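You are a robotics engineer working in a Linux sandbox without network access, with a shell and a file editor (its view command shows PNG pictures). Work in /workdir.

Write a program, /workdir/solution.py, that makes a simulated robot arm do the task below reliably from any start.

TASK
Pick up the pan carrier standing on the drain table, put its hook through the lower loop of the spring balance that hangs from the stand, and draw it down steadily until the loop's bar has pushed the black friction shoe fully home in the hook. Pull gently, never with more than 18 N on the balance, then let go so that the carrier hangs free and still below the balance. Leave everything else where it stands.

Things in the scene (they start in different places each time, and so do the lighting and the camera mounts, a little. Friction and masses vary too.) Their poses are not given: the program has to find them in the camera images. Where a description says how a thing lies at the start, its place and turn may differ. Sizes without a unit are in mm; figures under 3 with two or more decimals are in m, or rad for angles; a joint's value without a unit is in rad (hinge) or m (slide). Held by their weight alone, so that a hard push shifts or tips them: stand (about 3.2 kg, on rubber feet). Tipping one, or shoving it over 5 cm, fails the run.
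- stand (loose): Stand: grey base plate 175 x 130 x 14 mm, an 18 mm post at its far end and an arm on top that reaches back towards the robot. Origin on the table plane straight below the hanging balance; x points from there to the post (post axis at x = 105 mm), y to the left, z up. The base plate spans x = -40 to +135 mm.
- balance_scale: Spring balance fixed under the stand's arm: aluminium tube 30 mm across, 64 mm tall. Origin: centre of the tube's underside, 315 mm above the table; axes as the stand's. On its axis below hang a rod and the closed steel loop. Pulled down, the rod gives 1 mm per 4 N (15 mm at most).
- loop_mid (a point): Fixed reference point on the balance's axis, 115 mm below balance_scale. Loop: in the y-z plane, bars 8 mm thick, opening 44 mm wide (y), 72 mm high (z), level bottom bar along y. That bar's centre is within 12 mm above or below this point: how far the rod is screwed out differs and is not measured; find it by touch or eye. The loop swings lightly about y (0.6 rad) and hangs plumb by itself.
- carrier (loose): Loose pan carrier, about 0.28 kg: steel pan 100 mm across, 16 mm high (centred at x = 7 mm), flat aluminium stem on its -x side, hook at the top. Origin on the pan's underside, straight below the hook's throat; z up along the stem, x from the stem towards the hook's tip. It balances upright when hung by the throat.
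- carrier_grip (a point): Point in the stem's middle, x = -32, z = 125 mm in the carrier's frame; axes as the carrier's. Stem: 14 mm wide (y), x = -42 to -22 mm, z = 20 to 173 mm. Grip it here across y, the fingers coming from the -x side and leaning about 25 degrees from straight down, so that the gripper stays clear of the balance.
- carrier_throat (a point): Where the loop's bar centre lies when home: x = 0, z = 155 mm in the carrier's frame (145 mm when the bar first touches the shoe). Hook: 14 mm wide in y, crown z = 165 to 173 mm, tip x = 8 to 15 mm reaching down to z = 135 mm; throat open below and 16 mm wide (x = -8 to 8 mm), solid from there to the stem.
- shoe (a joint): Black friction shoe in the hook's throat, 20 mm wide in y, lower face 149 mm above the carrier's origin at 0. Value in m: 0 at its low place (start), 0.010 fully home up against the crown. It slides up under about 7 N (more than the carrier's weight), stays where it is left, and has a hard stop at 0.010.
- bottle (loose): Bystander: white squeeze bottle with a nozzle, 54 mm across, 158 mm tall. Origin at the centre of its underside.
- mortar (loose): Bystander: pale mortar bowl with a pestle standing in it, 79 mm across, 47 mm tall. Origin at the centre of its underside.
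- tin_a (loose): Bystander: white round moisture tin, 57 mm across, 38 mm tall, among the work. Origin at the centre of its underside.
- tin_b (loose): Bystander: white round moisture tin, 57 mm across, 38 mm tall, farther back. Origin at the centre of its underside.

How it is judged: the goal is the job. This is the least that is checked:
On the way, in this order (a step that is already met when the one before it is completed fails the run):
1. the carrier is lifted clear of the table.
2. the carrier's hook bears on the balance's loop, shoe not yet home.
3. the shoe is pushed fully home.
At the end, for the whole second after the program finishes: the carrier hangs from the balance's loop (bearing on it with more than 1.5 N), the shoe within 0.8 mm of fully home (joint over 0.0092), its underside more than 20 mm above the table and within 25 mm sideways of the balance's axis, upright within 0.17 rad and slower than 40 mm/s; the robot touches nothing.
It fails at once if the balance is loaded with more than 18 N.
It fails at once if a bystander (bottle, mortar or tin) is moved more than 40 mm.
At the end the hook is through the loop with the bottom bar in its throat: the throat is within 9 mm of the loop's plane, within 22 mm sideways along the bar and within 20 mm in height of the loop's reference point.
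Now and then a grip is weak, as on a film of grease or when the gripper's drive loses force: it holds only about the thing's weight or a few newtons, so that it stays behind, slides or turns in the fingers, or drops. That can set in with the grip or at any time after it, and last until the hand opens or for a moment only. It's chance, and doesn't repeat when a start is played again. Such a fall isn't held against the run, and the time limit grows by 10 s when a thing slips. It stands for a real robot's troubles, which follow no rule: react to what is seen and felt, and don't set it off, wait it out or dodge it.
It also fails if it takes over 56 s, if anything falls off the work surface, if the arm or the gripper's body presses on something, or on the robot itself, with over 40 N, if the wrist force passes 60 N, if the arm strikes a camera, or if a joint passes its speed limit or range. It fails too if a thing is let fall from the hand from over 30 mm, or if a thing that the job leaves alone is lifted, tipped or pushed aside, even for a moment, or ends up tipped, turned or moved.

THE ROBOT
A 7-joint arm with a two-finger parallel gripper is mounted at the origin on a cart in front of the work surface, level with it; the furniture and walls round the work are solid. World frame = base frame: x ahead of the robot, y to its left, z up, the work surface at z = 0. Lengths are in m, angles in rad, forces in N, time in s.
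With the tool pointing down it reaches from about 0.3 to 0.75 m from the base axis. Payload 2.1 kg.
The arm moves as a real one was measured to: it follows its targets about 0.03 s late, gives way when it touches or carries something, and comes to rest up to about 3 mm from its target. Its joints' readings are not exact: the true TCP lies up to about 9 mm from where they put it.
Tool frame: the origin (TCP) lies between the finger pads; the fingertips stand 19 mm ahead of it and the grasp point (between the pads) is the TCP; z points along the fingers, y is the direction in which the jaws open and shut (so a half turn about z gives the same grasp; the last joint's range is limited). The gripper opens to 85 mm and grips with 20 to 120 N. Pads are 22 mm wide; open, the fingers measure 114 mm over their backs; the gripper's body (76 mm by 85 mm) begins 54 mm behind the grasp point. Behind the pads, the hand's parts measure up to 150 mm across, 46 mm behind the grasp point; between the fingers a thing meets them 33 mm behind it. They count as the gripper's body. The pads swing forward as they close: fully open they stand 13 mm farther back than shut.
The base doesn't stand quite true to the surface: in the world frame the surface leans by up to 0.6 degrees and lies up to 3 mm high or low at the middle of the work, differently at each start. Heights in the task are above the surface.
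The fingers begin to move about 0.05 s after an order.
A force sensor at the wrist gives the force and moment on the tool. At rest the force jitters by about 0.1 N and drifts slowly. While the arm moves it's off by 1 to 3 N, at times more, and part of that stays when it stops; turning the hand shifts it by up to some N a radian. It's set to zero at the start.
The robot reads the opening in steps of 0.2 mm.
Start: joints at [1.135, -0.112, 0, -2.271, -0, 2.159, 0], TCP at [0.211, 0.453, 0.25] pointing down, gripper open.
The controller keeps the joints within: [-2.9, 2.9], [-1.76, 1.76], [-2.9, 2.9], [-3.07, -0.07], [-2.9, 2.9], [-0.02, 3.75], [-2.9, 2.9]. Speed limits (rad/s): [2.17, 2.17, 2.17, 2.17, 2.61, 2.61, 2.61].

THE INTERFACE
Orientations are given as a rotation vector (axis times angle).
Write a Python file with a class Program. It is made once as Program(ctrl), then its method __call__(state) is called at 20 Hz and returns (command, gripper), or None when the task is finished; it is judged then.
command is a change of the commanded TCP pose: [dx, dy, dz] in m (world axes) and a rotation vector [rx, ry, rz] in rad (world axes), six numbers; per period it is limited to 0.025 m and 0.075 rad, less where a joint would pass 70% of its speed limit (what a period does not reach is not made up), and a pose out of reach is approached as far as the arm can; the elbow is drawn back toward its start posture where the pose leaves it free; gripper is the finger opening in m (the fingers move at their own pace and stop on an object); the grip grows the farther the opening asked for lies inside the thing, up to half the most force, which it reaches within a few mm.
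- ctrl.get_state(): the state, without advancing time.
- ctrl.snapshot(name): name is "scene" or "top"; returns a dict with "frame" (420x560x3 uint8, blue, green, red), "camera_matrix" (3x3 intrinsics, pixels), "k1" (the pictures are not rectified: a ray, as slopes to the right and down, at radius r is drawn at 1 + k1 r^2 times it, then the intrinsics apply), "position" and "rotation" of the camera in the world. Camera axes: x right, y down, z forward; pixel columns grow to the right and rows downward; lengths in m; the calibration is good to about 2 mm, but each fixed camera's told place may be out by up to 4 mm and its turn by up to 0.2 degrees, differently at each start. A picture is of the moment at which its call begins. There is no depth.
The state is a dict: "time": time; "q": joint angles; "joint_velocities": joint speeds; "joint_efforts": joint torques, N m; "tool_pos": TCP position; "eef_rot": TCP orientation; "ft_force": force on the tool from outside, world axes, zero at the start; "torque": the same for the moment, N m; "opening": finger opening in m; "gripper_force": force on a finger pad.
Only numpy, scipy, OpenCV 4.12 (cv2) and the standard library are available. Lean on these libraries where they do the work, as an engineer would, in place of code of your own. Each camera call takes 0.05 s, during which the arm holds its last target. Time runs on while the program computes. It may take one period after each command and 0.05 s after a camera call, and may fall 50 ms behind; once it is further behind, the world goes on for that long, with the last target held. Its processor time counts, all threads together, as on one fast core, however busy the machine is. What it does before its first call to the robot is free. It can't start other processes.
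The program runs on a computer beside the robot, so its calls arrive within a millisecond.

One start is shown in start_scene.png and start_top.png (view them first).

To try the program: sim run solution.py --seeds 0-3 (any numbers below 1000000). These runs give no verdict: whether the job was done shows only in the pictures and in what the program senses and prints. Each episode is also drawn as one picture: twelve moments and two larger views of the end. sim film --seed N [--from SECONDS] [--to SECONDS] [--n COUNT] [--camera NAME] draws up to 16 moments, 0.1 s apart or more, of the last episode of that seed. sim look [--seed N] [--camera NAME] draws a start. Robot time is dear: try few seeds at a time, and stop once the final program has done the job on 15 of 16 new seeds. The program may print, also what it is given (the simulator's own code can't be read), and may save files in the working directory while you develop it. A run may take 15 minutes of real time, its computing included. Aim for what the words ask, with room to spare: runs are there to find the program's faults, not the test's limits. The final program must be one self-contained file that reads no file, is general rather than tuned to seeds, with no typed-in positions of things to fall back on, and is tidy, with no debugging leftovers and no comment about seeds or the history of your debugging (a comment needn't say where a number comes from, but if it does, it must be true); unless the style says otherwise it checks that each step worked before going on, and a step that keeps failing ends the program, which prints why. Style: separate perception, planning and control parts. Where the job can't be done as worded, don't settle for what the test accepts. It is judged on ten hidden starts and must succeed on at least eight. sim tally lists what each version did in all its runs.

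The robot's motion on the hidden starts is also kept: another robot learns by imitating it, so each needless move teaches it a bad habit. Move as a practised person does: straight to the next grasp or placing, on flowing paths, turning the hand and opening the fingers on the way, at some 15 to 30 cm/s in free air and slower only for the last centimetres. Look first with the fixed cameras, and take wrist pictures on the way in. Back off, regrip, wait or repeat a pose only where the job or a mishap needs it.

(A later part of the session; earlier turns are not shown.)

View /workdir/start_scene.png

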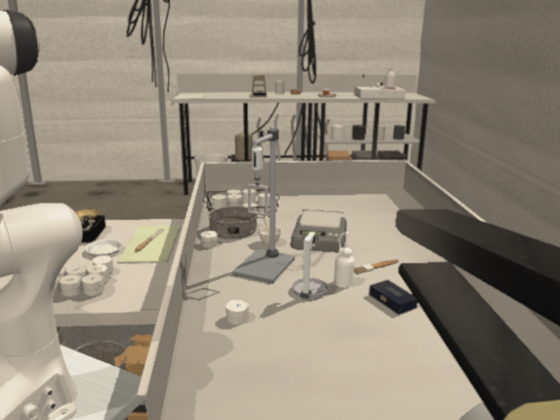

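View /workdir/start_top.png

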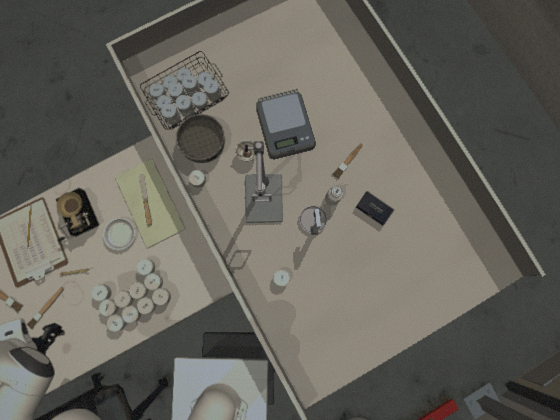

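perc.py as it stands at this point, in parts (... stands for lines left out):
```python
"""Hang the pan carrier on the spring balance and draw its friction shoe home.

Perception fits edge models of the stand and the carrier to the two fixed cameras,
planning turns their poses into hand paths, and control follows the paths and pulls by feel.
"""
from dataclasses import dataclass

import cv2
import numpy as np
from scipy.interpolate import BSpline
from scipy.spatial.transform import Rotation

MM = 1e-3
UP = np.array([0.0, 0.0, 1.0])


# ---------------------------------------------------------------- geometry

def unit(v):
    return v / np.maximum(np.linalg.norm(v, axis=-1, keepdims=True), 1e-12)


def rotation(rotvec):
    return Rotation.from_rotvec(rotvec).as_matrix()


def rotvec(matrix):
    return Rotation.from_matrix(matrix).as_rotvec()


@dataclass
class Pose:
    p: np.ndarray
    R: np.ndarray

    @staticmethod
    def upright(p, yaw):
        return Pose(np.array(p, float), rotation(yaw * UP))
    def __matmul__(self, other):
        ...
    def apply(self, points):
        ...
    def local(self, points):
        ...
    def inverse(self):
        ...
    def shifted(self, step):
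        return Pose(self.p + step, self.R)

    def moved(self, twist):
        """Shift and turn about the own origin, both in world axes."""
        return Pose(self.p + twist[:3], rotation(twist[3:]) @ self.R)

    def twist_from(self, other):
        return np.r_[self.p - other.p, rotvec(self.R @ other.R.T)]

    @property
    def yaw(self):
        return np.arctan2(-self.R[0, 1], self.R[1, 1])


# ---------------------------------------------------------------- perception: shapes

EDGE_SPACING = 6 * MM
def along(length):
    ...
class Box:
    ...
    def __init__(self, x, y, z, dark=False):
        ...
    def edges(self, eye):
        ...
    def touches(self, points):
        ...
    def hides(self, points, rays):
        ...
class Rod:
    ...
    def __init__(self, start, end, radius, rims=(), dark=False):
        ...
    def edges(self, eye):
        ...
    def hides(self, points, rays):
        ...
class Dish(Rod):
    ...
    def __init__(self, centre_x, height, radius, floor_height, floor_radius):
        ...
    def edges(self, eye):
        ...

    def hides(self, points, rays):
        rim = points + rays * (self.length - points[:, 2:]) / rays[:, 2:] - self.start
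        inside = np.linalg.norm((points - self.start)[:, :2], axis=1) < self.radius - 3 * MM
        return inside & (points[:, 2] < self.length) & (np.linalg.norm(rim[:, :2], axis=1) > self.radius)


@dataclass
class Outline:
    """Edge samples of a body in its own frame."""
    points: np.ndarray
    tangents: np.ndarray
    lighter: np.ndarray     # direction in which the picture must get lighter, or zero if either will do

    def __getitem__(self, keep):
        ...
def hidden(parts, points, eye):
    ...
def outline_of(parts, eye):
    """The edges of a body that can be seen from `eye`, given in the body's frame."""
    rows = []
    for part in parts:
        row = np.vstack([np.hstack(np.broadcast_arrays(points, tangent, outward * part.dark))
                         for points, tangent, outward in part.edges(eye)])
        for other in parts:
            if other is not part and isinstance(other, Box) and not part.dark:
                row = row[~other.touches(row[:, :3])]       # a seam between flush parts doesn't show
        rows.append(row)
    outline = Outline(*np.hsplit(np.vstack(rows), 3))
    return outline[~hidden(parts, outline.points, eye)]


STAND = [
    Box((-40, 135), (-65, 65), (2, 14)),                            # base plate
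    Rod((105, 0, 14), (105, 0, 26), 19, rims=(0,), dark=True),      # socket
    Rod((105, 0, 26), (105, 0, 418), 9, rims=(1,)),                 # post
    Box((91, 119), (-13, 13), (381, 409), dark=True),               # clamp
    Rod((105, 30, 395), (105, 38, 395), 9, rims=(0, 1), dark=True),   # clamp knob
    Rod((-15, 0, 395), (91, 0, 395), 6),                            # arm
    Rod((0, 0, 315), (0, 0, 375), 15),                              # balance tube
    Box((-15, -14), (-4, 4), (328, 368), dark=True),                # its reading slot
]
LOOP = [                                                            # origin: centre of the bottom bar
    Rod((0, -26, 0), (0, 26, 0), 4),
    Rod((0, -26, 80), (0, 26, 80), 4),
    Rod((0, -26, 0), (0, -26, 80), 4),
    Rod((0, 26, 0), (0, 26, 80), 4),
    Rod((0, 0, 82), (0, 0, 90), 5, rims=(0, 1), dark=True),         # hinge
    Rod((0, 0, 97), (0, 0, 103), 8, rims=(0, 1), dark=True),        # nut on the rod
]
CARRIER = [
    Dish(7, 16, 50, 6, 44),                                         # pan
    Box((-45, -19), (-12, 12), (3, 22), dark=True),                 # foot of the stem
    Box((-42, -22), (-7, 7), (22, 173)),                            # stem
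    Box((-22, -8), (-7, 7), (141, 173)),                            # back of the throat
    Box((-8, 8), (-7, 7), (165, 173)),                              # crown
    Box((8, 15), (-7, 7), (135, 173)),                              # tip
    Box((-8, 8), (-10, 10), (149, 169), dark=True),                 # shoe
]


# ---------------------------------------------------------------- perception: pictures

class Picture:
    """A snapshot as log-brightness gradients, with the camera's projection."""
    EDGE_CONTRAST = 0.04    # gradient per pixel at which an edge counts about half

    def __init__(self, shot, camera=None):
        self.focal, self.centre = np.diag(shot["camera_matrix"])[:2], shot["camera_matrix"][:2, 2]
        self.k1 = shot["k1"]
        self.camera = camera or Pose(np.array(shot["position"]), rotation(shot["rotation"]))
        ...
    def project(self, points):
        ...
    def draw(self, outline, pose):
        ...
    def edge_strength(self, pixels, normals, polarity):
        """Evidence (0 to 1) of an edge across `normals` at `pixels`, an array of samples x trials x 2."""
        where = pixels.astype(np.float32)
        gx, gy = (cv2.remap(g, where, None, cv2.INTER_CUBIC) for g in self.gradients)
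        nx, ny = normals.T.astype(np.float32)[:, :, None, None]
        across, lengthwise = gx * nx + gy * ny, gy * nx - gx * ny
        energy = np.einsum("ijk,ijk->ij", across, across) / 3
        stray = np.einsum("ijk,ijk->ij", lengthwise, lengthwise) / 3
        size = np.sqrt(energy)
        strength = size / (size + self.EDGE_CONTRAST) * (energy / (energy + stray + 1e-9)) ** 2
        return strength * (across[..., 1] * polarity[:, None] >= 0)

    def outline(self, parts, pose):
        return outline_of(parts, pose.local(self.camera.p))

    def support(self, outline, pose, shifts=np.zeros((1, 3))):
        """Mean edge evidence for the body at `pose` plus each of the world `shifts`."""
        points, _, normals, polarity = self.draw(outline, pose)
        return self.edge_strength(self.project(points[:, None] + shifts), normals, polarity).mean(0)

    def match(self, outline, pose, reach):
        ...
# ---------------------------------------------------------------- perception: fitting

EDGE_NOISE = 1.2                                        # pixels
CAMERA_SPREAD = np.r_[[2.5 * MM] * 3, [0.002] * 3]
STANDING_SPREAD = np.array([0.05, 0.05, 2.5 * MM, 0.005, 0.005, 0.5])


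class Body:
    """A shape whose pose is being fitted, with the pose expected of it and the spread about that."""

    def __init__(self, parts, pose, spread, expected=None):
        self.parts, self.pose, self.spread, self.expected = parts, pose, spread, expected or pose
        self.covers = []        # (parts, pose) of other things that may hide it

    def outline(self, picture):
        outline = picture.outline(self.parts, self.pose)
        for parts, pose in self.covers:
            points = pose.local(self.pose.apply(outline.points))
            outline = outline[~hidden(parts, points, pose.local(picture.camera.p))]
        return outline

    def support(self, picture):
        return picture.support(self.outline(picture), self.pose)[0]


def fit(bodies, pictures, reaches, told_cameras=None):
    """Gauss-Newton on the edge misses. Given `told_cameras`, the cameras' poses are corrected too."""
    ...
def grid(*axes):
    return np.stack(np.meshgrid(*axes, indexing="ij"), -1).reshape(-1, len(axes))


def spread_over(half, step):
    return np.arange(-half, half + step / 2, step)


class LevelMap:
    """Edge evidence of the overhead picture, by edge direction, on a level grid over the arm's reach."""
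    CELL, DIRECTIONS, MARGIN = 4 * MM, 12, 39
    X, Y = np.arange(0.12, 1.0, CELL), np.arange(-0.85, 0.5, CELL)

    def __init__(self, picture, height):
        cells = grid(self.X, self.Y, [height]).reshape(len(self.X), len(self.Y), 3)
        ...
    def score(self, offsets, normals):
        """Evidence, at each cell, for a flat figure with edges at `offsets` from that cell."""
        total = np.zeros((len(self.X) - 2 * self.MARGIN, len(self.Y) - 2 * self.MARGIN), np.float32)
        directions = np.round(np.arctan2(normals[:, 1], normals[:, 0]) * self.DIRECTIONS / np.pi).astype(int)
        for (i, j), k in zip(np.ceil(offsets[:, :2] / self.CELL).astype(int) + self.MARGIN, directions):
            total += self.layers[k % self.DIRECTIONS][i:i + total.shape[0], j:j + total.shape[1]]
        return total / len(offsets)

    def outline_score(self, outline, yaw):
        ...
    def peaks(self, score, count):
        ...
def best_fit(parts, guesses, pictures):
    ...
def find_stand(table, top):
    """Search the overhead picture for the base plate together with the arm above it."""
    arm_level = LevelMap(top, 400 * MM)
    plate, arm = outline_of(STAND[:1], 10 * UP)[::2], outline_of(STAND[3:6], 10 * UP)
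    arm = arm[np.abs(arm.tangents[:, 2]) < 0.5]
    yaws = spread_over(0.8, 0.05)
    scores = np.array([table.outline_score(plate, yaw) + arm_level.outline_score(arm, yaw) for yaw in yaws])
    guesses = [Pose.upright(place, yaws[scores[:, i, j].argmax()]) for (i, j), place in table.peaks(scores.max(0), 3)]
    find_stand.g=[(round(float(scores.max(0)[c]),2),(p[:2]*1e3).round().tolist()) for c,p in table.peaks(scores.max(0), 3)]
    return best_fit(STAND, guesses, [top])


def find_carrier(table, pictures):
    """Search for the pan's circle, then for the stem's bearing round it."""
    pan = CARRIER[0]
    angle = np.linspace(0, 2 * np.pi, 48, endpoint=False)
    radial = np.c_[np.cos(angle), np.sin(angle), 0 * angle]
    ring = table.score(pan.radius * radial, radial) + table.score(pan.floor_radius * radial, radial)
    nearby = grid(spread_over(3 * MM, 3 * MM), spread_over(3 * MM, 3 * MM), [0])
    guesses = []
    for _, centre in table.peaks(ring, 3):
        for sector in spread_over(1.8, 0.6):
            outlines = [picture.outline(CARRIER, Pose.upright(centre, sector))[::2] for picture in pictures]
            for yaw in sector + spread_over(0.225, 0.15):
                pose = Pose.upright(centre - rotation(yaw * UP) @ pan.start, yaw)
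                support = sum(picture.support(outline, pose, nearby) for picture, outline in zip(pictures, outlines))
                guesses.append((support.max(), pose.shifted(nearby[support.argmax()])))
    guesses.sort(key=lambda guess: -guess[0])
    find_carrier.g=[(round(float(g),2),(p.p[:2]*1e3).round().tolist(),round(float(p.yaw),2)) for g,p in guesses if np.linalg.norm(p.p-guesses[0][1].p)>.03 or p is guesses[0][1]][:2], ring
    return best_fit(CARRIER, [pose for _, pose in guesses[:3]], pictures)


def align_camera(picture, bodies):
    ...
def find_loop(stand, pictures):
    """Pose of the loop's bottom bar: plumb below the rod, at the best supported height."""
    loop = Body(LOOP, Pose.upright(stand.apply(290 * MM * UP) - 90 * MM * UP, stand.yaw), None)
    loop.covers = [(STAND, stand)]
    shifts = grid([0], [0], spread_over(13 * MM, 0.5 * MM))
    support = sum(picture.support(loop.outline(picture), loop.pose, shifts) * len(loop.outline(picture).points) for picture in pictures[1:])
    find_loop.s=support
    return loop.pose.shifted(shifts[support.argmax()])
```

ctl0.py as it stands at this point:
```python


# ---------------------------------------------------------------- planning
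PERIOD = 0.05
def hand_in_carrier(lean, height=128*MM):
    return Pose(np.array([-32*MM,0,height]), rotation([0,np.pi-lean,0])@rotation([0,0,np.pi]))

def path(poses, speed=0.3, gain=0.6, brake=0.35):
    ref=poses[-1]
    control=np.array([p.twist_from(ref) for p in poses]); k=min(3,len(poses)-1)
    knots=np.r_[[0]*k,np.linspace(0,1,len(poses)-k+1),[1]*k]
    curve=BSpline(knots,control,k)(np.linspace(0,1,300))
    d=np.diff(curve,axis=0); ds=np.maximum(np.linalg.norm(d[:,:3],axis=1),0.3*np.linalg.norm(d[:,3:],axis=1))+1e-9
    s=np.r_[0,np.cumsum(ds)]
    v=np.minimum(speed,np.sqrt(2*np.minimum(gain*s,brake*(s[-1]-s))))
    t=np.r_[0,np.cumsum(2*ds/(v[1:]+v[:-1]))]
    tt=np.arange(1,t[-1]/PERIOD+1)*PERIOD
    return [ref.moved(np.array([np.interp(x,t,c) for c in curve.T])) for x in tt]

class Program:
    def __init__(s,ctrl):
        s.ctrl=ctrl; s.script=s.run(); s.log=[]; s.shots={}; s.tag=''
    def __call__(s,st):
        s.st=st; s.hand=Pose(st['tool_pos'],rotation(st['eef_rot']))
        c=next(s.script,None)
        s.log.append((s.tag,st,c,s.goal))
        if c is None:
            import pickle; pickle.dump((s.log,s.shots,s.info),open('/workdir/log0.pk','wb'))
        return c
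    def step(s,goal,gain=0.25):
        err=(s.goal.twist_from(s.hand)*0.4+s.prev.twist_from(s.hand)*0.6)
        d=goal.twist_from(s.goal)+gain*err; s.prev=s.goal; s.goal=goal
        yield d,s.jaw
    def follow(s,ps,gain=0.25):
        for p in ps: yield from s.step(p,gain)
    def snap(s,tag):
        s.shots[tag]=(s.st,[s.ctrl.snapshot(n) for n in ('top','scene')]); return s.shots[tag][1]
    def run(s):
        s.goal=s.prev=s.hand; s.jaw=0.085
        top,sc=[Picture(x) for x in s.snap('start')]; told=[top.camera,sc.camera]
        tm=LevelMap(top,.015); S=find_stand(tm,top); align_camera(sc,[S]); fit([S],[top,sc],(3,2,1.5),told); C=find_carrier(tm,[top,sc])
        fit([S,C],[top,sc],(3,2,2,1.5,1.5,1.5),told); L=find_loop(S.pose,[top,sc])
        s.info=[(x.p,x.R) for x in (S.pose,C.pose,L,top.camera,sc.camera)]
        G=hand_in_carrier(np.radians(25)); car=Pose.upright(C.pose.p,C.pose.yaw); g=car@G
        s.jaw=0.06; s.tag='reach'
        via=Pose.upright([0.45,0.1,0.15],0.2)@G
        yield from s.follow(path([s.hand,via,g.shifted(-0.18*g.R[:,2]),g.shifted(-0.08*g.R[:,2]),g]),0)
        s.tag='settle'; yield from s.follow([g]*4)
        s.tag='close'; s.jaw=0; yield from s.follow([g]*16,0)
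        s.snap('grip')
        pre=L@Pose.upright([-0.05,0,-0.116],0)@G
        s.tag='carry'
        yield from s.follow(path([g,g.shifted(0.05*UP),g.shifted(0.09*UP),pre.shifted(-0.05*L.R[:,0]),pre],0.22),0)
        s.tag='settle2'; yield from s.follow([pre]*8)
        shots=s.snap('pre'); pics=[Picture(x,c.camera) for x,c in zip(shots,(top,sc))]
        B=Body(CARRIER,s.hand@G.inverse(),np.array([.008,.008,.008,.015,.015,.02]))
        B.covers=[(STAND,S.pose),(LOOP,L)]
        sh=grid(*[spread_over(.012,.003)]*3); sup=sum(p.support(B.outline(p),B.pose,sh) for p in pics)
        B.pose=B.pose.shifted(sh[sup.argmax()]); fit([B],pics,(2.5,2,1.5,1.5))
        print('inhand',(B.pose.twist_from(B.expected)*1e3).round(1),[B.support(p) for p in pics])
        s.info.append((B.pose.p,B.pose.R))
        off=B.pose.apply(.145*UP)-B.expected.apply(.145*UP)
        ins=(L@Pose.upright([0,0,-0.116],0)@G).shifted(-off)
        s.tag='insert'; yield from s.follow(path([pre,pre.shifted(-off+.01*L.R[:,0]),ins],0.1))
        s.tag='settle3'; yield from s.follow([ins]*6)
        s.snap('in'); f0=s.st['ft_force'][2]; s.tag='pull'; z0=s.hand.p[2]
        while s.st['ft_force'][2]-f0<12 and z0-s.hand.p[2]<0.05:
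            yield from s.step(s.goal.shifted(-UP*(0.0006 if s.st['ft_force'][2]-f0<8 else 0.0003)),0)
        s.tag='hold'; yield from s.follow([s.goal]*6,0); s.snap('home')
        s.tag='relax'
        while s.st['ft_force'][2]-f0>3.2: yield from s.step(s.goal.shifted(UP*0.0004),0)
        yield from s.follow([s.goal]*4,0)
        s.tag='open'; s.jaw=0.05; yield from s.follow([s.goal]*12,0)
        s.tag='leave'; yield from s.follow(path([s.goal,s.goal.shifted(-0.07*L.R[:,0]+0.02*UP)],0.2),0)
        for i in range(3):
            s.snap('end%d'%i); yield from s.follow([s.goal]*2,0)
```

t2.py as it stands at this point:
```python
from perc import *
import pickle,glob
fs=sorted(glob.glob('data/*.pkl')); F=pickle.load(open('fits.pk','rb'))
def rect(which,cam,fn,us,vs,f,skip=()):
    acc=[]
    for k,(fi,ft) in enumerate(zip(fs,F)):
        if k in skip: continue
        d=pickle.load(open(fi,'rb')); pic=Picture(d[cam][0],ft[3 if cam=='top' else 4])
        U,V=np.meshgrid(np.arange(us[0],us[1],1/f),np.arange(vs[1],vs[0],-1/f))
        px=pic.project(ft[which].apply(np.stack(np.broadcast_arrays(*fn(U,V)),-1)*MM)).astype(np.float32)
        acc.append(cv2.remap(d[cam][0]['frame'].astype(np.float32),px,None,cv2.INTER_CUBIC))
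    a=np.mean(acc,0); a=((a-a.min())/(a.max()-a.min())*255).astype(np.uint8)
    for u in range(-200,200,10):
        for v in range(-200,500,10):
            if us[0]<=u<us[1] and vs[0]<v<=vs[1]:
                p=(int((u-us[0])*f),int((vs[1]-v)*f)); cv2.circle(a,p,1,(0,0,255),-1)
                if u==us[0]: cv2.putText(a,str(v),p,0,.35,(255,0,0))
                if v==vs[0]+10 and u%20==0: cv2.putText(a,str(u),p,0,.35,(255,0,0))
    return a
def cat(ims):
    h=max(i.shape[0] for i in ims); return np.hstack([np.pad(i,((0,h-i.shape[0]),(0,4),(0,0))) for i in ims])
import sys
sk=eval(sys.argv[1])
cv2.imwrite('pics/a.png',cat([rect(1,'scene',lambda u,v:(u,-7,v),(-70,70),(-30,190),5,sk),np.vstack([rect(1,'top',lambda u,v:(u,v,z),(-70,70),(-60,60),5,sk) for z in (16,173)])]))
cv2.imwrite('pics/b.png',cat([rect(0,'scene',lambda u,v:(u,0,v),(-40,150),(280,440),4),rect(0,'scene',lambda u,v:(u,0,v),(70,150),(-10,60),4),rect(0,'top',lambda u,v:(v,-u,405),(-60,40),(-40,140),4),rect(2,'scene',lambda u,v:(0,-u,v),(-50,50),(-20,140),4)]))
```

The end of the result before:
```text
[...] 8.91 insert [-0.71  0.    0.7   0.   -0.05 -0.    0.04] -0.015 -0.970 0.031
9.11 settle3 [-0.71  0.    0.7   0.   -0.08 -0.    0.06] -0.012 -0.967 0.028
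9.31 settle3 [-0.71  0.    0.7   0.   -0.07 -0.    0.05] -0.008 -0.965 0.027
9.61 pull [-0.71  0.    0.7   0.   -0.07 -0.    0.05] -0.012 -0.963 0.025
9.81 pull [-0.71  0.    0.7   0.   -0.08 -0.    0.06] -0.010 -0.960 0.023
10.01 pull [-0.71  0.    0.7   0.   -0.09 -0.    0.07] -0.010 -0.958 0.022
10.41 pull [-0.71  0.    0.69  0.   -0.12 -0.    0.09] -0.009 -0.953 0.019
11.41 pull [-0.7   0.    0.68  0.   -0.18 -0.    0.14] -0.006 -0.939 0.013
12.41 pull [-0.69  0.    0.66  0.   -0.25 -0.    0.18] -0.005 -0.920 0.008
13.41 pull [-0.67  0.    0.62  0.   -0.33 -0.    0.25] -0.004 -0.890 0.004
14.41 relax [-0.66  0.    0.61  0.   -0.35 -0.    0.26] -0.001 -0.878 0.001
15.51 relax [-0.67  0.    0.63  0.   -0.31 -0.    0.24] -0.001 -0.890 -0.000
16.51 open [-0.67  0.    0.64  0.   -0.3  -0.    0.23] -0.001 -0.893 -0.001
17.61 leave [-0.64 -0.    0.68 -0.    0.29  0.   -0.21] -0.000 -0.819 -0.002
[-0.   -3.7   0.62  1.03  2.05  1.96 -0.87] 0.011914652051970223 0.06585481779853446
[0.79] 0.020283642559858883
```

```bash
cd /workdir; python3 - <<'E'
s=open('perc.py').read()
head=s[:s.index('class LevelMap')]
head=head.replace('''planning turns their poses into hand paths, and control follows the paths and pulls by feel.
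"""
from dataclasses import dataclass
''','''planning turns their poses into hand paths that keep the arm clear, and control
follows the paths, pulls by feel and recovers when the carrier slips.
"""
from collections import deque
from dataclasses import dataclass
from itertools import product
''')
head=head.replace('''UP = np.array([0.0, 0.0, 1.0])

''','''PERIOD = 0.05
AHEAD, LEFT, UP = np.eye(3)


class Mishap(Exception):
    """A step didn't work, and may be tried again."""


class GiveUp(Exception):
    """The job can't be finished."""

''')
head=head.replace('''    def twist_from(self''','''    def pitched(self, angle, pivot):
        """Nod forward about a point given in the own frame."""
        turned = self.R @ rotation(angle * LEFT)
        return Pose(self.apply(pivot) - turned @ pivot, turned)

    def twist_from(self''')
head=head.replace('''        return np.arctan2(-self.R[0, 1], self.R[1, 1])
''','''        return np.arctan2(-self.R[0, 1], self.R[1, 1])

    @property
    def pitch(self):
        return -np.arcsin(self.R[2, 0])
''')
g=head[head.index('def grid('):]; head=head[:head.index('def grid(')]
head=head.replace('@dataclass\nclass Pose',g+'@dataclass\nclass Pose')
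head=head.replace('''dark=True),                 # shoe
]
''','''dark=True),                 # shoe
]
BOTTLE = [Rod((0, 0, 0), (0, 0, 84), 27, rims=(0, 1)), Rod((0, 0, 92), (0, 0, 108), 16, rims=(1,))]
MORTAR = [Rod((0, 0, 44), (0, 0, 47), 39, rims=(1,)), Rod((0, 0, 0), (0, 0, 6), 23, rims=(0,))]
HAND = [                                                            # tool frame; only used to mask what it covers
    Box((-13, 13), (-18, 18), (-20, 20)),
    Box((-20, 20), (-62, 62), (-80, -18)),
    Rod((0, 0, -310), (0, 0, -54), 46),
    Box((0, 85), (0, 85), (-200, -150)),
]

GRIP = np.array([-32, 0, 128]) * MM     # in the carrier's frame; 3 mm high, to spare the palm
THROAT = np.array([0, 0, 145]) * MM     # the bar's centre when it first touches the shoe
''')
open('part1.py','w').write(head)
E
cat > part2.py <<'E'
# ---------------------------------------------------------------- perception: searching

class LevelMap:
    """Edge evidence of the overhead picture, by edge direction, on a level grid over the arm's reach."""
    CELL, DIRECTIONS, MARGIN = 4 * MM, 12, 39
    X, Y = np.arange(0.12, 1.0, CELL), np.arange(-0.85, 0.5, CELL)

    def __init__(self, picture, height):
        self.eye, self.height = picture.camera.p, height
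        cells = grid(self.X, self.Y, [height]).reshape(len(self.X), len(self.Y), 3)
        where = picture.project(cells).astype(np.float32)
        gx, gy = (cv2.remap(g, where, None, cv2.INTER_LINEAR) for g in picture.gradients)
        steps = (unit(np.gradient(where, axis=axis)) for axis in (0, 1))
        wx, wy = (gx * step[..., :1] + gy * step[..., 1:] for step in steps)
        xx, yy, xy = (np.einsum("ijk,ijk->ij", a, b) / 3 for a, b in ((wx, wx), (wy, wy), (wx, wy)))
        size, angle = np.sqrt(xx + yy), np.arctan2(2 * xy, xx - yy) / 2
        strength = size / (size + picture.EDGE_CONTRAST / 2)
        alignments = (np.cos(angle - np.float32(k * np.pi / self.DIRECTIONS)) ** 2 for k in range(self.DIRECTIONS))
        self.layers = [cv2.blur(strength * a * a * a, (2, 2)) for a in alignments]

    def score(self, offsets, normals):
        """Evidence, at each cell, for a flat figure with edges at `offsets` from that cell."""
        total = np.zeros((len(self.X) - 2 * self.MARGIN, len(self.Y) - 2 * self.MARGIN), np.float32)
        directions = np.round(np.arctan2(normals[:, 1], normals[:, 0]) * self.DIRECTIONS / np.pi).astype(int)
        for (i, j), k in zip(np.ceil(offsets[:, :2] / self.CELL).astype(int) + self.MARGIN, directions):
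            total += self.layers[k % self.DIRECTIONS][i:i + total.shape[0], j:j + total.shape[1]]
        return total / len(offsets)

    def outline_score(self, outline, yaw):
        turn = rotation(yaw * UP)
        return self.score(outline.points @ turn.T, np.cross(outline.tangents, UP) @ turn.T)

    def peaks(self, score, count):
        """Cells and table places of the best separate maxima."""
        tops = np.argwhere(score == cv2.dilate(score, np.ones((7, 7))))
        best = tops[np.argsort(-score[tuple(tops.T)])[:count]]
        return [((i, j), np.array([self.X[i + self.MARGIN], self.Y[j + self.MARGIN], 0.0])) for i, j in best]

    def circles(self, radii, height, count):
        """Table places below the best supported sets of concentric level circles at `height`."""
        scale = (self.eye[2] - self.height) / (self.eye[2] - height)
        angle = np.linspace(0, 2 * np.pi, 48, endpoint=False)[:, None]
        radial = np.cos(angle) * AHEAD + np.sin(angle) * LEFT
        score = sum(self.score(scale * radius * radial, radial) for radius in radii)
        below_eye = self.eye * (1, 1, 0)
        return [below_eye + (place - below_eye) / scale for _, place in self.peaks(score, count)]


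NEARBY = grid(spread_over(3 * MM, 3 * MM), spread_over(3 * MM, 3 * MM), [0])


def best_shift(pictures, outlines, pose, shifts):
    """Support and pose at the best of `shifts`."""
    support = np.mean([picture.support(outline, pose, shifts) for picture, outline in zip(pictures, outlines)], 0)
    return support.max(), pose.shifted(shifts[support.argmax()])


def ranked(guesses):
    return [pose for _, pose in sorted(guesses, key=lambda guess: -guess[0])]


def best_fit(parts, guesses, pictures):
    bodies = [Body(parts, guess, STANDING_SPREAD) for guess in guesses]
    for body in bodies:
        fit([body], pictures, (3, 2, 1.5))
    return max(bodies, key=lambda body: body.support(pictures))


def find_stand(table, top):
    """Search the overhead picture for the base plate together with the arm above it."""
    arm_level = LevelMap(top, 400 * MM)
    plate, arm = outline_of(STAND[:1], 10 * UP)[::2], outline_of(STAND[3:6], 10 * UP)
    arm = arm[np.abs(arm.tangents[:, 2]) < 0.5]
    yaws = spread_over(0.8, 0.05)
    scores = np.array([table.outline_score(plate, yaw) + arm_level.outline_score(arm, yaw) for yaw in yaws])
    guesses = [Pose.upright(place, yaws[scores[:, i, j].argmax()]) for (i, j), place in table.peaks(scores.max(0), 4)]
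    return best_fit(STAND, guesses, [top])


def find_carrier(table, pictures, yaw_range):
    """Search for the pan's circle, then for the stem's bearing round it."""
    pan, guesses = CARRIER[0], []
    centres = table.circles((pan.radius, pan.floor_radius), pan.length, 3)
    for sector in spread_over(yaw_range, 0.6):
        outlines = [picture.outline(CARRIER, Pose.upright(centres[0], sector))[::2] for picture in pictures]
        for centre, yaw in product(centres, sector + spread_over(0.225, 0.15)):
            pose = Pose.upright(centre - rotation(yaw * UP) @ pan.start, yaw)
            guesses.append(best_shift(pictures, outlines, pose, NEARBY))
    return best_fit(CARRIER, ranked(guesses)[:3], pictures)


def find_round(parts, table, pictures):
    """Place of a round bystander, searched for by the upper rim of its first part."""
    rim = parts[0]
    poses = [Pose.upright(place, 0) for place in table.circles([rim.radius], rim.start[2] + rim.length, 10)]
    return ranked(best_shift(pictures, [picture.outline(parts, pose) for picture in pictures], pose, NEARBY)
                  for pose in poses)[0].p


def find_loop(stand, side):
    """Pose of the loop's bottom bar: plumb below the rod, at the best supported height."""
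    middle = Pose.upright(stand.apply(290 * MM * UP) - 90 * MM * UP, stand.yaw)
    outline = side.outline(LOOP, middle, [(STAND, stand)])
    return best_shift([side], [outline], middle, grid([0], [0], spread_over(15 * MM, 0.5 * MM)))[1]


def align_camera(picture, body):
    """Pan and tilt a camera by a few pixels to where the body's edges are best supported."""
    shifts = grid(spread_over(7, 1), spread_over(7, 1))
    _, pixels, normals, polarity = picture.draw(body.outline(picture), body.pose)
    support = picture.edge_strength(pixels[:, None] + shifts, normals, polarity).sum(0)
    right, down = shifts[support.argmax()] / picture.focal
    picture.camera = picture.camera.moved(np.r_[0, 0, 0, picture.camera.R @ (down, -right, 0)])


class Vision:
    """The layout as first seen, and later looks at the carrier through the cameras as corrected then."""
    SEEN = 0.3                                                      # least support of a thing that is found
    FREE_SPREAD = np.array([6 * MM, 6 * MM, 6 * MM, 0.04, 0.04, 0.04])

    def __init__(self, ctrl):
        self.ctrl = ctrl
        pictures = top, side = [Picture(shot) for shot in [ctrl.snapshot("top"), ctrl.snapshot("scene")]]
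        told = [top.camera, side.camera]
        table = LevelMap(top, 15 * MM)
        stand = find_stand(table, top)
        align_camera(side, stand)
        fit([stand], pictures, (3, 2, 1.5), told)
        carrier = find_carrier(table, pictures, 1.8)
        fit([stand, carrier], pictures, (3, 2, 2, 1.5, 1.5), told)
        for name, support in (("stand", stand.support(pictures)), ("carrier", carrier.support([top]))):
            if support < self.SEEN:
                raise GiveUp(f"the {name} can't be found in the pictures")
        self.cameras = {"top": top.camera, "scene": side.camera}
        self.stand, self.loop = stand.pose, find_loop(stand.pose, side)
        self.carrier = Pose.upright(carrier.pose.p, carrier.pose.yaw)
        self.bottle, self.mortar = (find_round(parts, table, pictures) for parts in (BOTTLE, MORTAR))

    def pictures(self, names=("top", "scene")):
        shots = [self.ctrl.snapshot(name) for name in names]
        return [Picture(shot, self.cameras[name]) for name, shot in zip(names, shots)]

    def covers(self, hand):
        return [(STAND, self.stand), (HAND, hand)]

    def slipped(self, carrier, hand):
        """A quick side look: has the carrier plainly lagged behind `carrier`, or turned in the fingers?"""
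        side, = self.pictures(["scene"])
        outline = side.outline(CARRIER, carrier, self.covers(hand))
        across = spread_over(12 * MM, 2 * MM)[:, None, None] * side.camera.R[:, 0]

        def support(pitches, sinks):
            shifts = (across - sinks[:, None] * UP).reshape(-1, 3)
            return max(side.support(outline, carrier.pitched(pitch, GRIP), shifts).max() for pitch in pitches)

        in_place, sunk = spread_over(9 * MM, 1.5 * MM), np.arange(12 * MM, carrier.p[2] + 10 * MM, 1.5 * MM)
        astray = max(support([0, 0.08], sunk), support([0.16, 0.24, 0.32], np.r_[in_place, sunk]))
        return astray > max(1.1 * support([-0.04, 0, 0.04], in_place), 0.8 * self.SEEN)

    def locate(self, guess, hand):
        """The carrier near `guess`, from where it may have sunk or nodded in the fingers; None if it isn't there."""
        pictures = self.pictures()
        outlines = [picture.outline(CARRIER, guess, self.covers(hand))[::3] for picture in pictures]
        heights = np.arange(12 * MM, -min(guess.p[2] + 6 * MM, 66 * MM), -3 * MM)
        shifts = grid(spread_over(12 * MM, 4 * MM), spread_over(12 * MM, 4 * MM), heights) @ guess.R.T
        nods = np.arange(-0.16, 0.42, 0.08) - guess.pitch
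        starts = ranked(best_shift(pictures, outlines, guess.pitched(nod, GRIP), shifts) for nod in nods)[:2]
        bodies = [self.refit(start, hand, pictures) for start in starts + [guess]]
        best = max(bodies, key=lambda body: body.support(pictures))
        return best.pose if best.support(pictures) > self.SEEN else None

    def refit(self, guess, hand, pictures):
        body = Body(CARRIER, guess, self.FREE_SPREAD, self.covers(hand))
        fit([body], pictures, (3, 2.5, 2, 1.5, 1.5))
        return body

    def search_table(self):
        """The carrier, if it stands anywhere on the table."""
        pictures = self.pictures()
        body = find_carrier(LevelMap(pictures[0], 15 * MM), pictures, 3.0)
        return body.pose if body.support(pictures) > self.SEEN else None


# ---------------------------------------------------------------- planning: arm model

LINKS = [(0, 0.333, 0), (0, 0, -1), (0, 0.316, 1), (0.0825, 0, 1), (-0.0825, 0.384, -1), (0, 0, 1), (0.088, 0, 1)]
TOOL_LENGTH = 0.2614
JOINT_LOW = np.array([-2.9, -1.76, -2.9, -3.07, -2.9, -0.02, -2.9])
JOINT_HIGH = np.array([2.9, 1.76, 2.9, -0.07, 2.9, 3.75, 2.9])
ELBOW_RETURN = 0.8      # rate, per second, at which the controller draws joint 3 back to zero
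ARM_BALLS = {           # link index: x, y, z, radius in mm
    4: [(0, 75, 0, 55), (0, 80, -60, 45), (0, 70, -120, 35)],
    5: [(0, 0, 0, 55), (40, 0, 0, 52), (88, 0, 0, 48), (88, 35, 0, 47)],
    6: [(0, 0, 70, 45), (45, 45, 85, 32), (0, 0, 130, 42), (0, 0, 180, 42),
        (0, 50, 215, 25), (0, -50, 215, 25), (0, 30, 260, 20), (0, -30, 260, 20)],
}
CARRIER_BALLS = [(7 + 30 * np.cos(a), 30 * np.sin(a), 14, 22) for a in np.arange(8) * np.pi / 4] + [(0, 0, 155, 20)]


def link_frames(q):
    """Homogeneous frames of the seven links for rows of joint angles."""
    frame, frames = np.eye(4), []
    for (offset, length, twist), angle in zip(LINKS, q.T):
        fixed, joint = np.eye(4), np.tile(np.eye(4), (len(q), 1, 1))
        fixed[1:3, 1:3] = [[1 - abs(twist), -twist], [twist, 1 - abs(twist)]]
        fixed[:3, 3] = offset * AHEAD + length * fixed[:3, 2]
        joint[:, 0, 0] = joint[:, 1, 1] = np.cos(angle)
        joint[:, 1, 0], joint[:, 0, 1] = np.sin(angle), -np.sin(angle)
        frame = frame @ fixed @ joint
        frames.append(frame)
    return np.stack(frames, 1)


def predict_joints(q, paths, steps=40):
    """Joint angles (paths x steps x 7) that the controller will pass through on each path."""
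    picks = [np.linspace(0, len(path) - 1, steps).round().astype(int) for path in paths]
    places = np.array([path.places[pick] for path, pick in zip(paths, picks)])
    turns = np.array([path.turns[pick] for path, pick in zip(paths, picks)])
    interval = np.array([[len(path) * PERIOD / steps] for path in paths])
    q, history = np.tile(q, (len(paths), 1)), []
    for step in range(steps):
        frames = link_frames(q)
        axes, origins = frames[:, :, :3, 2], frames[:, :, :3, 3]
        tool = origins[:, 6] + TOOL_LENGTH * axes[:, 6]
        jacobian = np.concatenate([np.cross(axes, tool[:, None] - origins), axes], 2).transpose(0, 2, 1)
        error = np.hstack([places[:, step] - tool, rotvec(turns[:, step] @ frames[:, 6, :3, :3].transpose(0, 2, 1))])
        drift = -ELBOW_RETURN * interval * q * np.eye(7)[2]
        error -= np.einsum("nij,nj->ni", jacobian, drift)
        effort = np.linalg.solve(jacobian @ jacobian.transpose(0, 2, 1) + 1e-5 * np.eye(6), error[..., None])
        q = q + drift + (effort * jacobian).sum(1)
        history.append(q)
    return np.stack(history, 1)


# ---------------------------------------------------------------- planning: paths

class Path:
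    """A smooth hand path that is drawn towards the given poses, one sample per control period."""
    ACCELERATION, BRAKING, CORNERING = 0.6, 0.35, 0.6       # m/s^2
    TURN_RADIUS = 0.3                                       # path length that a radian of turning counts as

    def __init__(self, poses, speed, end_speed=0.0):
        degree = min(3, len(poses) - 1)
        knots = np.r_[[0] * degree, np.linspace(0, 1, len(poses) - degree + 1), [1] * degree]
        curve = BSpline(knots, [pose.twist_from(poses[-1]) for pose in poses], degree)(np.linspace(0, 1, 150))
        shifts, turns = np.hsplit(np.diff(curve, axis=0), 2)
        steps = np.maximum(np.linalg.norm(shifts, axis=1), self.TURN_RADIUS * np.linalg.norm(turns, axis=1)) + 1e-9
        travel = np.r_[0, np.cumsum(steps)]
        bend = np.linalg.norm(np.diff(shifts / steps[:, None], axis=0), axis=1) / steps[1:]
        limits = np.r_[0, np.minimum(speed ** 2, self.CORNERING / (bend + 1e-9)), end_speed ** 2]
        gaps = travel[:, None] - travel
        speeds = np.sqrt((limits + 2 * np.maximum(self.ACCELERATION * gaps, -self.BRAKING * gaps)).min(1))
        times = np.r_[0, np.cumsum(2 * steps / (speeds[1:] + speeds[:-1]))]
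        ticks = np.linspace(0, times[-1], int(times[-1] / PERIOD) + 2)[1:]
        twists = np.column_stack([np.interp(ticks, times, column) for column in curve.T])
        self.places, self.turns = poses[-1].p + twists[:, :3], rotation(twists[:, 3:]) @ poses[-1].R

    def __len__(self):
        return len(self.places)

    def __getitem__(self, index):
        return Pose(self.places[index], self.turns[index])


def grasp_with(lean):
    """The hand in the carrier's frame, its fingers leaning forward from straight down."""
    return Pose(GRIP, rotation((np.pi - lean) * LEFT) @ rotation(np.pi * UP))


class Planner:
    """Chooses, from a few plain shapes of path, the quickest that keeps clear of things and of joint limits."""
    LEANS = np.radians([25, 29, 22, 33])
    CLEARANCE, JOINT_MARGIN = 30 * MM, 0.12
    STAGING = 55 * MM       # how far before the loop the hook is looked at
    ENTRY = 118 * MM        # the bar's height in the carrier's frame when the hook is midway up the loop

    def __init__(self, vision):
        self.loop = vision.loop
        stand = [((0, 0, 290), (0, 0, 380), 15), ((-15, 0, 395), (105, 0, 395), 8), ((105, 0, 0), (105, 0, 410), 14)]
        loop = [((0, side, 0), (0, side, 80), 4) for side in (-26, 26)]
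        things = [(vision.stand, stand), (vision.loop, loop),
                  (Pose.upright(vision.bottle, 0), [((0, 0, 0), (0, 0, 135), 30)]),
                  (Pose.upright(vision.mortar, 0), [((0, 0, 0), (0, 0, 55), 42)])]
        self.capsules = [(*pose.apply(np.array([start, end]) * MM), radius * MM)
                         for pose, capsules in things for start, end, radius in capsules]

    def choose(self, q, paths, held=None):
        """Cost, path and last joint angles of the best path. `held` is the carrier in the hand's frame."""
        joints = predict_joints(q, paths)
        frames = link_frames(joints.reshape(-1, 7))
        balls = {link: np.array(rows) * MM for link, rows in ARM_BALLS.items()}
        if held:
            carried = np.array(CARRIER_BALLS) * MM
            carried[:, :3] = held.apply(carried[:, :3]) + TOOL_LENGTH * UP
            balls[6] = np.vstack([balls[6], carried])
        centres = np.hstack([rows[:, :3] @ frames[:, link, :3, :3].transpose(0, 2, 1) + frames[:, link, None, :3, 3]
                             for link, rows in balls.items()])
        radii, gaps = np.concatenate([rows[:, 3] for rows in balls.values()]), np.inf
        for start, end, radius in self.capsules:
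            offset, span = centres - start, end - start
            offset -= np.clip(offset @ span / (span @ span), 0, 1)[..., None] * span
            gaps = np.minimum(gaps, (np.sqrt(np.einsum("ijk,ijk->ij", offset, offset)) - radii).min(1) - radius)
        crowding = np.maximum(1 - gaps.reshape(len(paths), -1) / self.CLEARANCE, 0)
        straining = np.maximum(1 - np.minimum(joints - JOINT_LOW, JOINT_HIGH - joints).min(2) / self.JOINT_MARGIN, 0)
        risk = crowding.max(1) ** 2 + 3 * (crowding ** 2).mean(1) + 0.5 * straining.max(1) ** 2
        best = np.argmin(risk + 0.002 * np.array([len(path) for path in paths]))
        return risk[best], paths[best], joints[best, -1]

    def reaches(self, hand, goal):
        """Paths that swing round the base and come down on the stem from behind and above."""
        start, end = (np.arctan2(pose.p[1], pose.p[0]) for pose in (hand, goal))
        halfway = Pose(np.zeros(3), rotation(goal.twist_from(hand)[3:] / 2) @ hand.R)
        outward, back = rotation((start + end) / 2 * UP) @ AHEAD, -goal.R[:, 2]
        vias = [[halfway.shifted(radius * outward + height * UP)]
                for radius, height in product((0.44, 0.52), (0.26, 0.36, 0.48))]
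        lines = [back, unit(back + 0.4 * rotation(goal.yaw * UP) @ (1, -0.7, 0))]
        if np.linalg.norm(hand.p - goal.p) < 0.3:
            return [Path([hand, goal.shifted(far * line), goal.shifted(0.05 * back), goal], 0.2)
                    for line, far in product(lines, (0.09, 0.16))]
        return [Path([hand, *via, goal.shifted(far * line), goal.shifted(0.06 * back), goal], 0.3)
                for via, line, far in product(vias, lines, (0.15, 0.24))]

    def carries(self, hand, goal):
        """Paths that rise straight off the table and go round the front of the stand."""
        rise = [hand.shifted(height * UP) for height in (0.04, 0.085)]
        halfway = rise[1].moved(goal.twist_from(rise[1]) / 2)
        back = -self.loop.R[:, 0]
        return [Path([hand, *rise, halfway.shifted(swerve * back), goal.shifted(lead * back + side * self.loop.R[:, 1]),
                      goal], 0.25)
                for swerve, lead in product((0, 0.04, 0.08, 0.13), (0, 0.025))
                for side in [0.25 * self.loop.local(halfway.p)[1]]]

    def pick(self, q, hand, carrier):
        """The grasp, the path to it and the path from there to just before the loop."""
        plans = []
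        for lean in self.LEANS:
            grasp = grasp_with(lean)
            reach_risk, reach, q_grasp = self.choose(q, self.reaches(hand, carrier @ grasp))
            carry_risk, carry, _ = self.choose(q_grasp, self.carries(carrier @ grasp, self.staged() @ grasp),
                                               grasp.inverse())
            plans.append((reach_risk + carry_risk + abs(lean - self.LEANS[0]), grasp, reach, carry))
            if plans[-1][0] < 0.15:
                break
        risk, *plan = min(plans, key=lambda plan: plan[0])
        return plan

    def on_bar(self, depth, pitch=0.0, beyond=0.0):
        """Carrier pose that has the bar `depth` up its axis, with the throat `beyond` the loop's plane."""
        return self.loop @ Pose.upright(beyond * AHEAD - depth * UP, 0).pitched(pitch, depth * UP)

    def staged(self):
        return self.on_bar(self.ENTRY, beyond=-self.STAGING)


E
python3 - <<'E'
s=open('/workdir/part1.py').read()
s=s.replace('''    def outline(self, parts, pose):
        return outline_of(parts, pose.local(self.camera.p))
''','''    def outline(self, parts, pose, covers=()):
        """The body's visible edges. `covers` lists the (parts, pose) of things that may hide it."""
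        outline = outline_of(parts, pose.local(self.camera.p))
        for cover, place in covers:
            outline = outline[~hidden(cover, place.local(pose.apply(outline.points)), place.local(self.camera.p))]
        return outline
''')
a=s.index('class Body'); b=s.index('def fit(')
s=s[:a]+'''class Body:
    """A shape whose pose is being fitted; it is expected within `spread` of where it starts."""

    def __init__(self, parts, pose, spread, covers=()):
        self.parts, self.pose, self.expected, self.spread, self.covers = parts, pose, pose, spread, covers

    def outline(self, picture):
        return picture.outline(self.parts, self.pose, self.covers)

    def support(self, pictures):
        return np.mean([picture.support(self.outline(picture), self.pose) for picture in pictures])


'''+s[b:]
open('/workdir/part1.py','w').write(s)
E
cat part1.py part2.py > pp.py
cat > t7.py <<'E'
from pp import *
import pickle,glob,time
np.set_printoptions(suppress=True,linewidth=220,precision=2); cv2.setNumThreads(1)
class C:
    def __init__(s,d): s.d=d
    def snapshot(s,n): return s.d[n][0]
ims=[]
for k,f in enumerate(sorted(glob.glob('data/*.pkl'))):
    d=pickle.load(open(f,'rb')); st=d['state']; t0=time.process_time(); v=Vision(C(d)); t1=time.process_time()
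    P=Planner(v); risks=[]; ch=P.choose
    def spy(*a): r=ch(*a); risks.append((round(float(r[0]),2),a[1].index(r[1]))); return r
    P.choose=spy
    g,r,c=P.pick(st['q'],Pose(st['tool_pos'],rotation(st['eef_rot'])),v.carrier); t2=time.process_time()
    print(k,'%.2f %.2f'%(t1-t0,t2-t1),v.carrier.p*1e3,round(v.carrier.yaw,2),v.loop.p*1e3,round(np.degrees(np.arcsin(g.R[0,2]))),len(r),len(c),risks)
    top=Picture(d['top'][0],v.cameras['top']); a=cv2.resize(d['top'][0]['frame'],None,fx=1.6,fy=1.6)
    flat=lambda p:(top.project(p*(1,1,0))*1.6).astype(np.int32)
    cv2.polylines(a,[flat(r.places)],False,(255,0,0)); cv2.polylines(a,[flat(np.array([(x@g.inverse()).p for x in c]))],False,(0,255,0))
    cv2.circle(a,tuple(flat(v.bottle)),16,(0,0,255)); cv2.circle(a,tuple(flat(v.mortar)),22,(0,255,255))
    ims.append(a[140:580,220:668])
cv2.imwrite('pics/a.png',np.vstack([np.hstack(ims[i:i+4]) for i in range(0,16,4)]))
E
OMP_NUM_THREADS=1 python3 t7.py
```

View /workdir/pics/a.png

```text
0 0.34 0.05 [ 464.11 -316.58    0.85] -0.49 [625.1  -51.31 200.76] 25 71 40 [(0.0, 2), (0.0, 0)]
1 0.33 0.05 [ 542.03 -451.52   -1.7 ] -0.84 [ 619.82 -106.52  203.24] 25 79 46 [(0.0, 2), (0.0, 1)]
2 0.33 0.05 [ 400.65 -369.18   -0.61] -0.87 [ 676.19 -149.52  212.85] 25 73 42 [(0.0, 2), (0.0, 0)]
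3 0.33 0.05 [ 507.67 -393.95   -0.34] -0.84 [ 606.96 -179.03  193.84] 25 75 37 [(0.0, 2), (0.0, 0)]
4 0.33 0.05 [ 490.46 -293.09    0.61] -0.11 [560.03 -94.94 206.16] 25 71 37 [(0.0, 2), (0.0, 1)]
5 0.33 0.19 [ 494.46 -375.13   -0.36] -0.17 [ 598.38 -138.76  204.77] 25 77 37 [(0.0, 0), (7.0, 0), (0.0, 2), (7.0, 0), (0.0, 2), (7.0, 0), (0.0, 2), (7.0, 0)]
6 0.33 0.19 [ 598.82 -284.92    0.02] -0.69 [ 529.72 -102.87  211.09] 33 72 42 [(3.12, 2), (0.1, 7), (3.33, 9), (0.11, 6), (3.37, 2), (0.24, 7), (2.93, 1), (0.11, 6)]
7 0.36 0.05 [ 564.33 -335.06    0.95] -0.53 [ 634.9  -190.34  193.67] 25 73 33 [(0.0, 2), (0.0, 2)]
8 0.34 0.05 [ 446.53 -356.91   -0.54] -0.46 [655.4  -37.32 191.22] 25 73 46 [(0.0, 2), (0.0, 0)]
9 0.34 0.05 [ 512.84 -223.02   -0.34] -0.89 [ 656.97 -123.45  190.57] 25 65 37 [(0.0, 0), (0.0, 0)]
10 0.35 0.05 [ 502.47 -352.47   -0.31] -0.7 [ 620.9  -177.82  206.69] 25 73 34 [(0.0, 2), (0.0, 0)]
11 0.35 0.10 [ 668.68 -221.96    0.16] 0.22 [592.2  -77.29 215.02] 29 78 34 [(1.03, 13), (1.2, 7), (0.0, 11), (0.0, 2)]
12 0.33 0.05 [ 453.51 -421.82   -2.33] -0.4 [ 468.79 -174.99  194.93] 25 78 41 [(0.0, 2), (0.01, 4)]
13 0.35 0.20 [ 558.23 -330.1     0.17] -0.93 [ 501.46 -129.13  199.08] 25 73 44 [(3.95, 0), (0.07, 7), (4.14, 13), (0.43, 6), (4.29, 0), (0.29, 6), (3.78, 2), (0.78, 6)]
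14 0.34 0.05 [ 456.14 -501.88   -1.45] -0.66 [ 493.48 -184.    193.34] 25 82 42 [(0.0, 2), (0.0, 0)]
15 0.34 0.19 [ 602.77 -338.23   -1.37] -0.5 [ 601.81 -142.34  202.64] 25 74 42 [(0.0, 2), (0.93, 7), (0.0, 2), (0.93, 7), (0.0, 2), (0.93, 7), (0.0, 2), (0.93, 7)]
```

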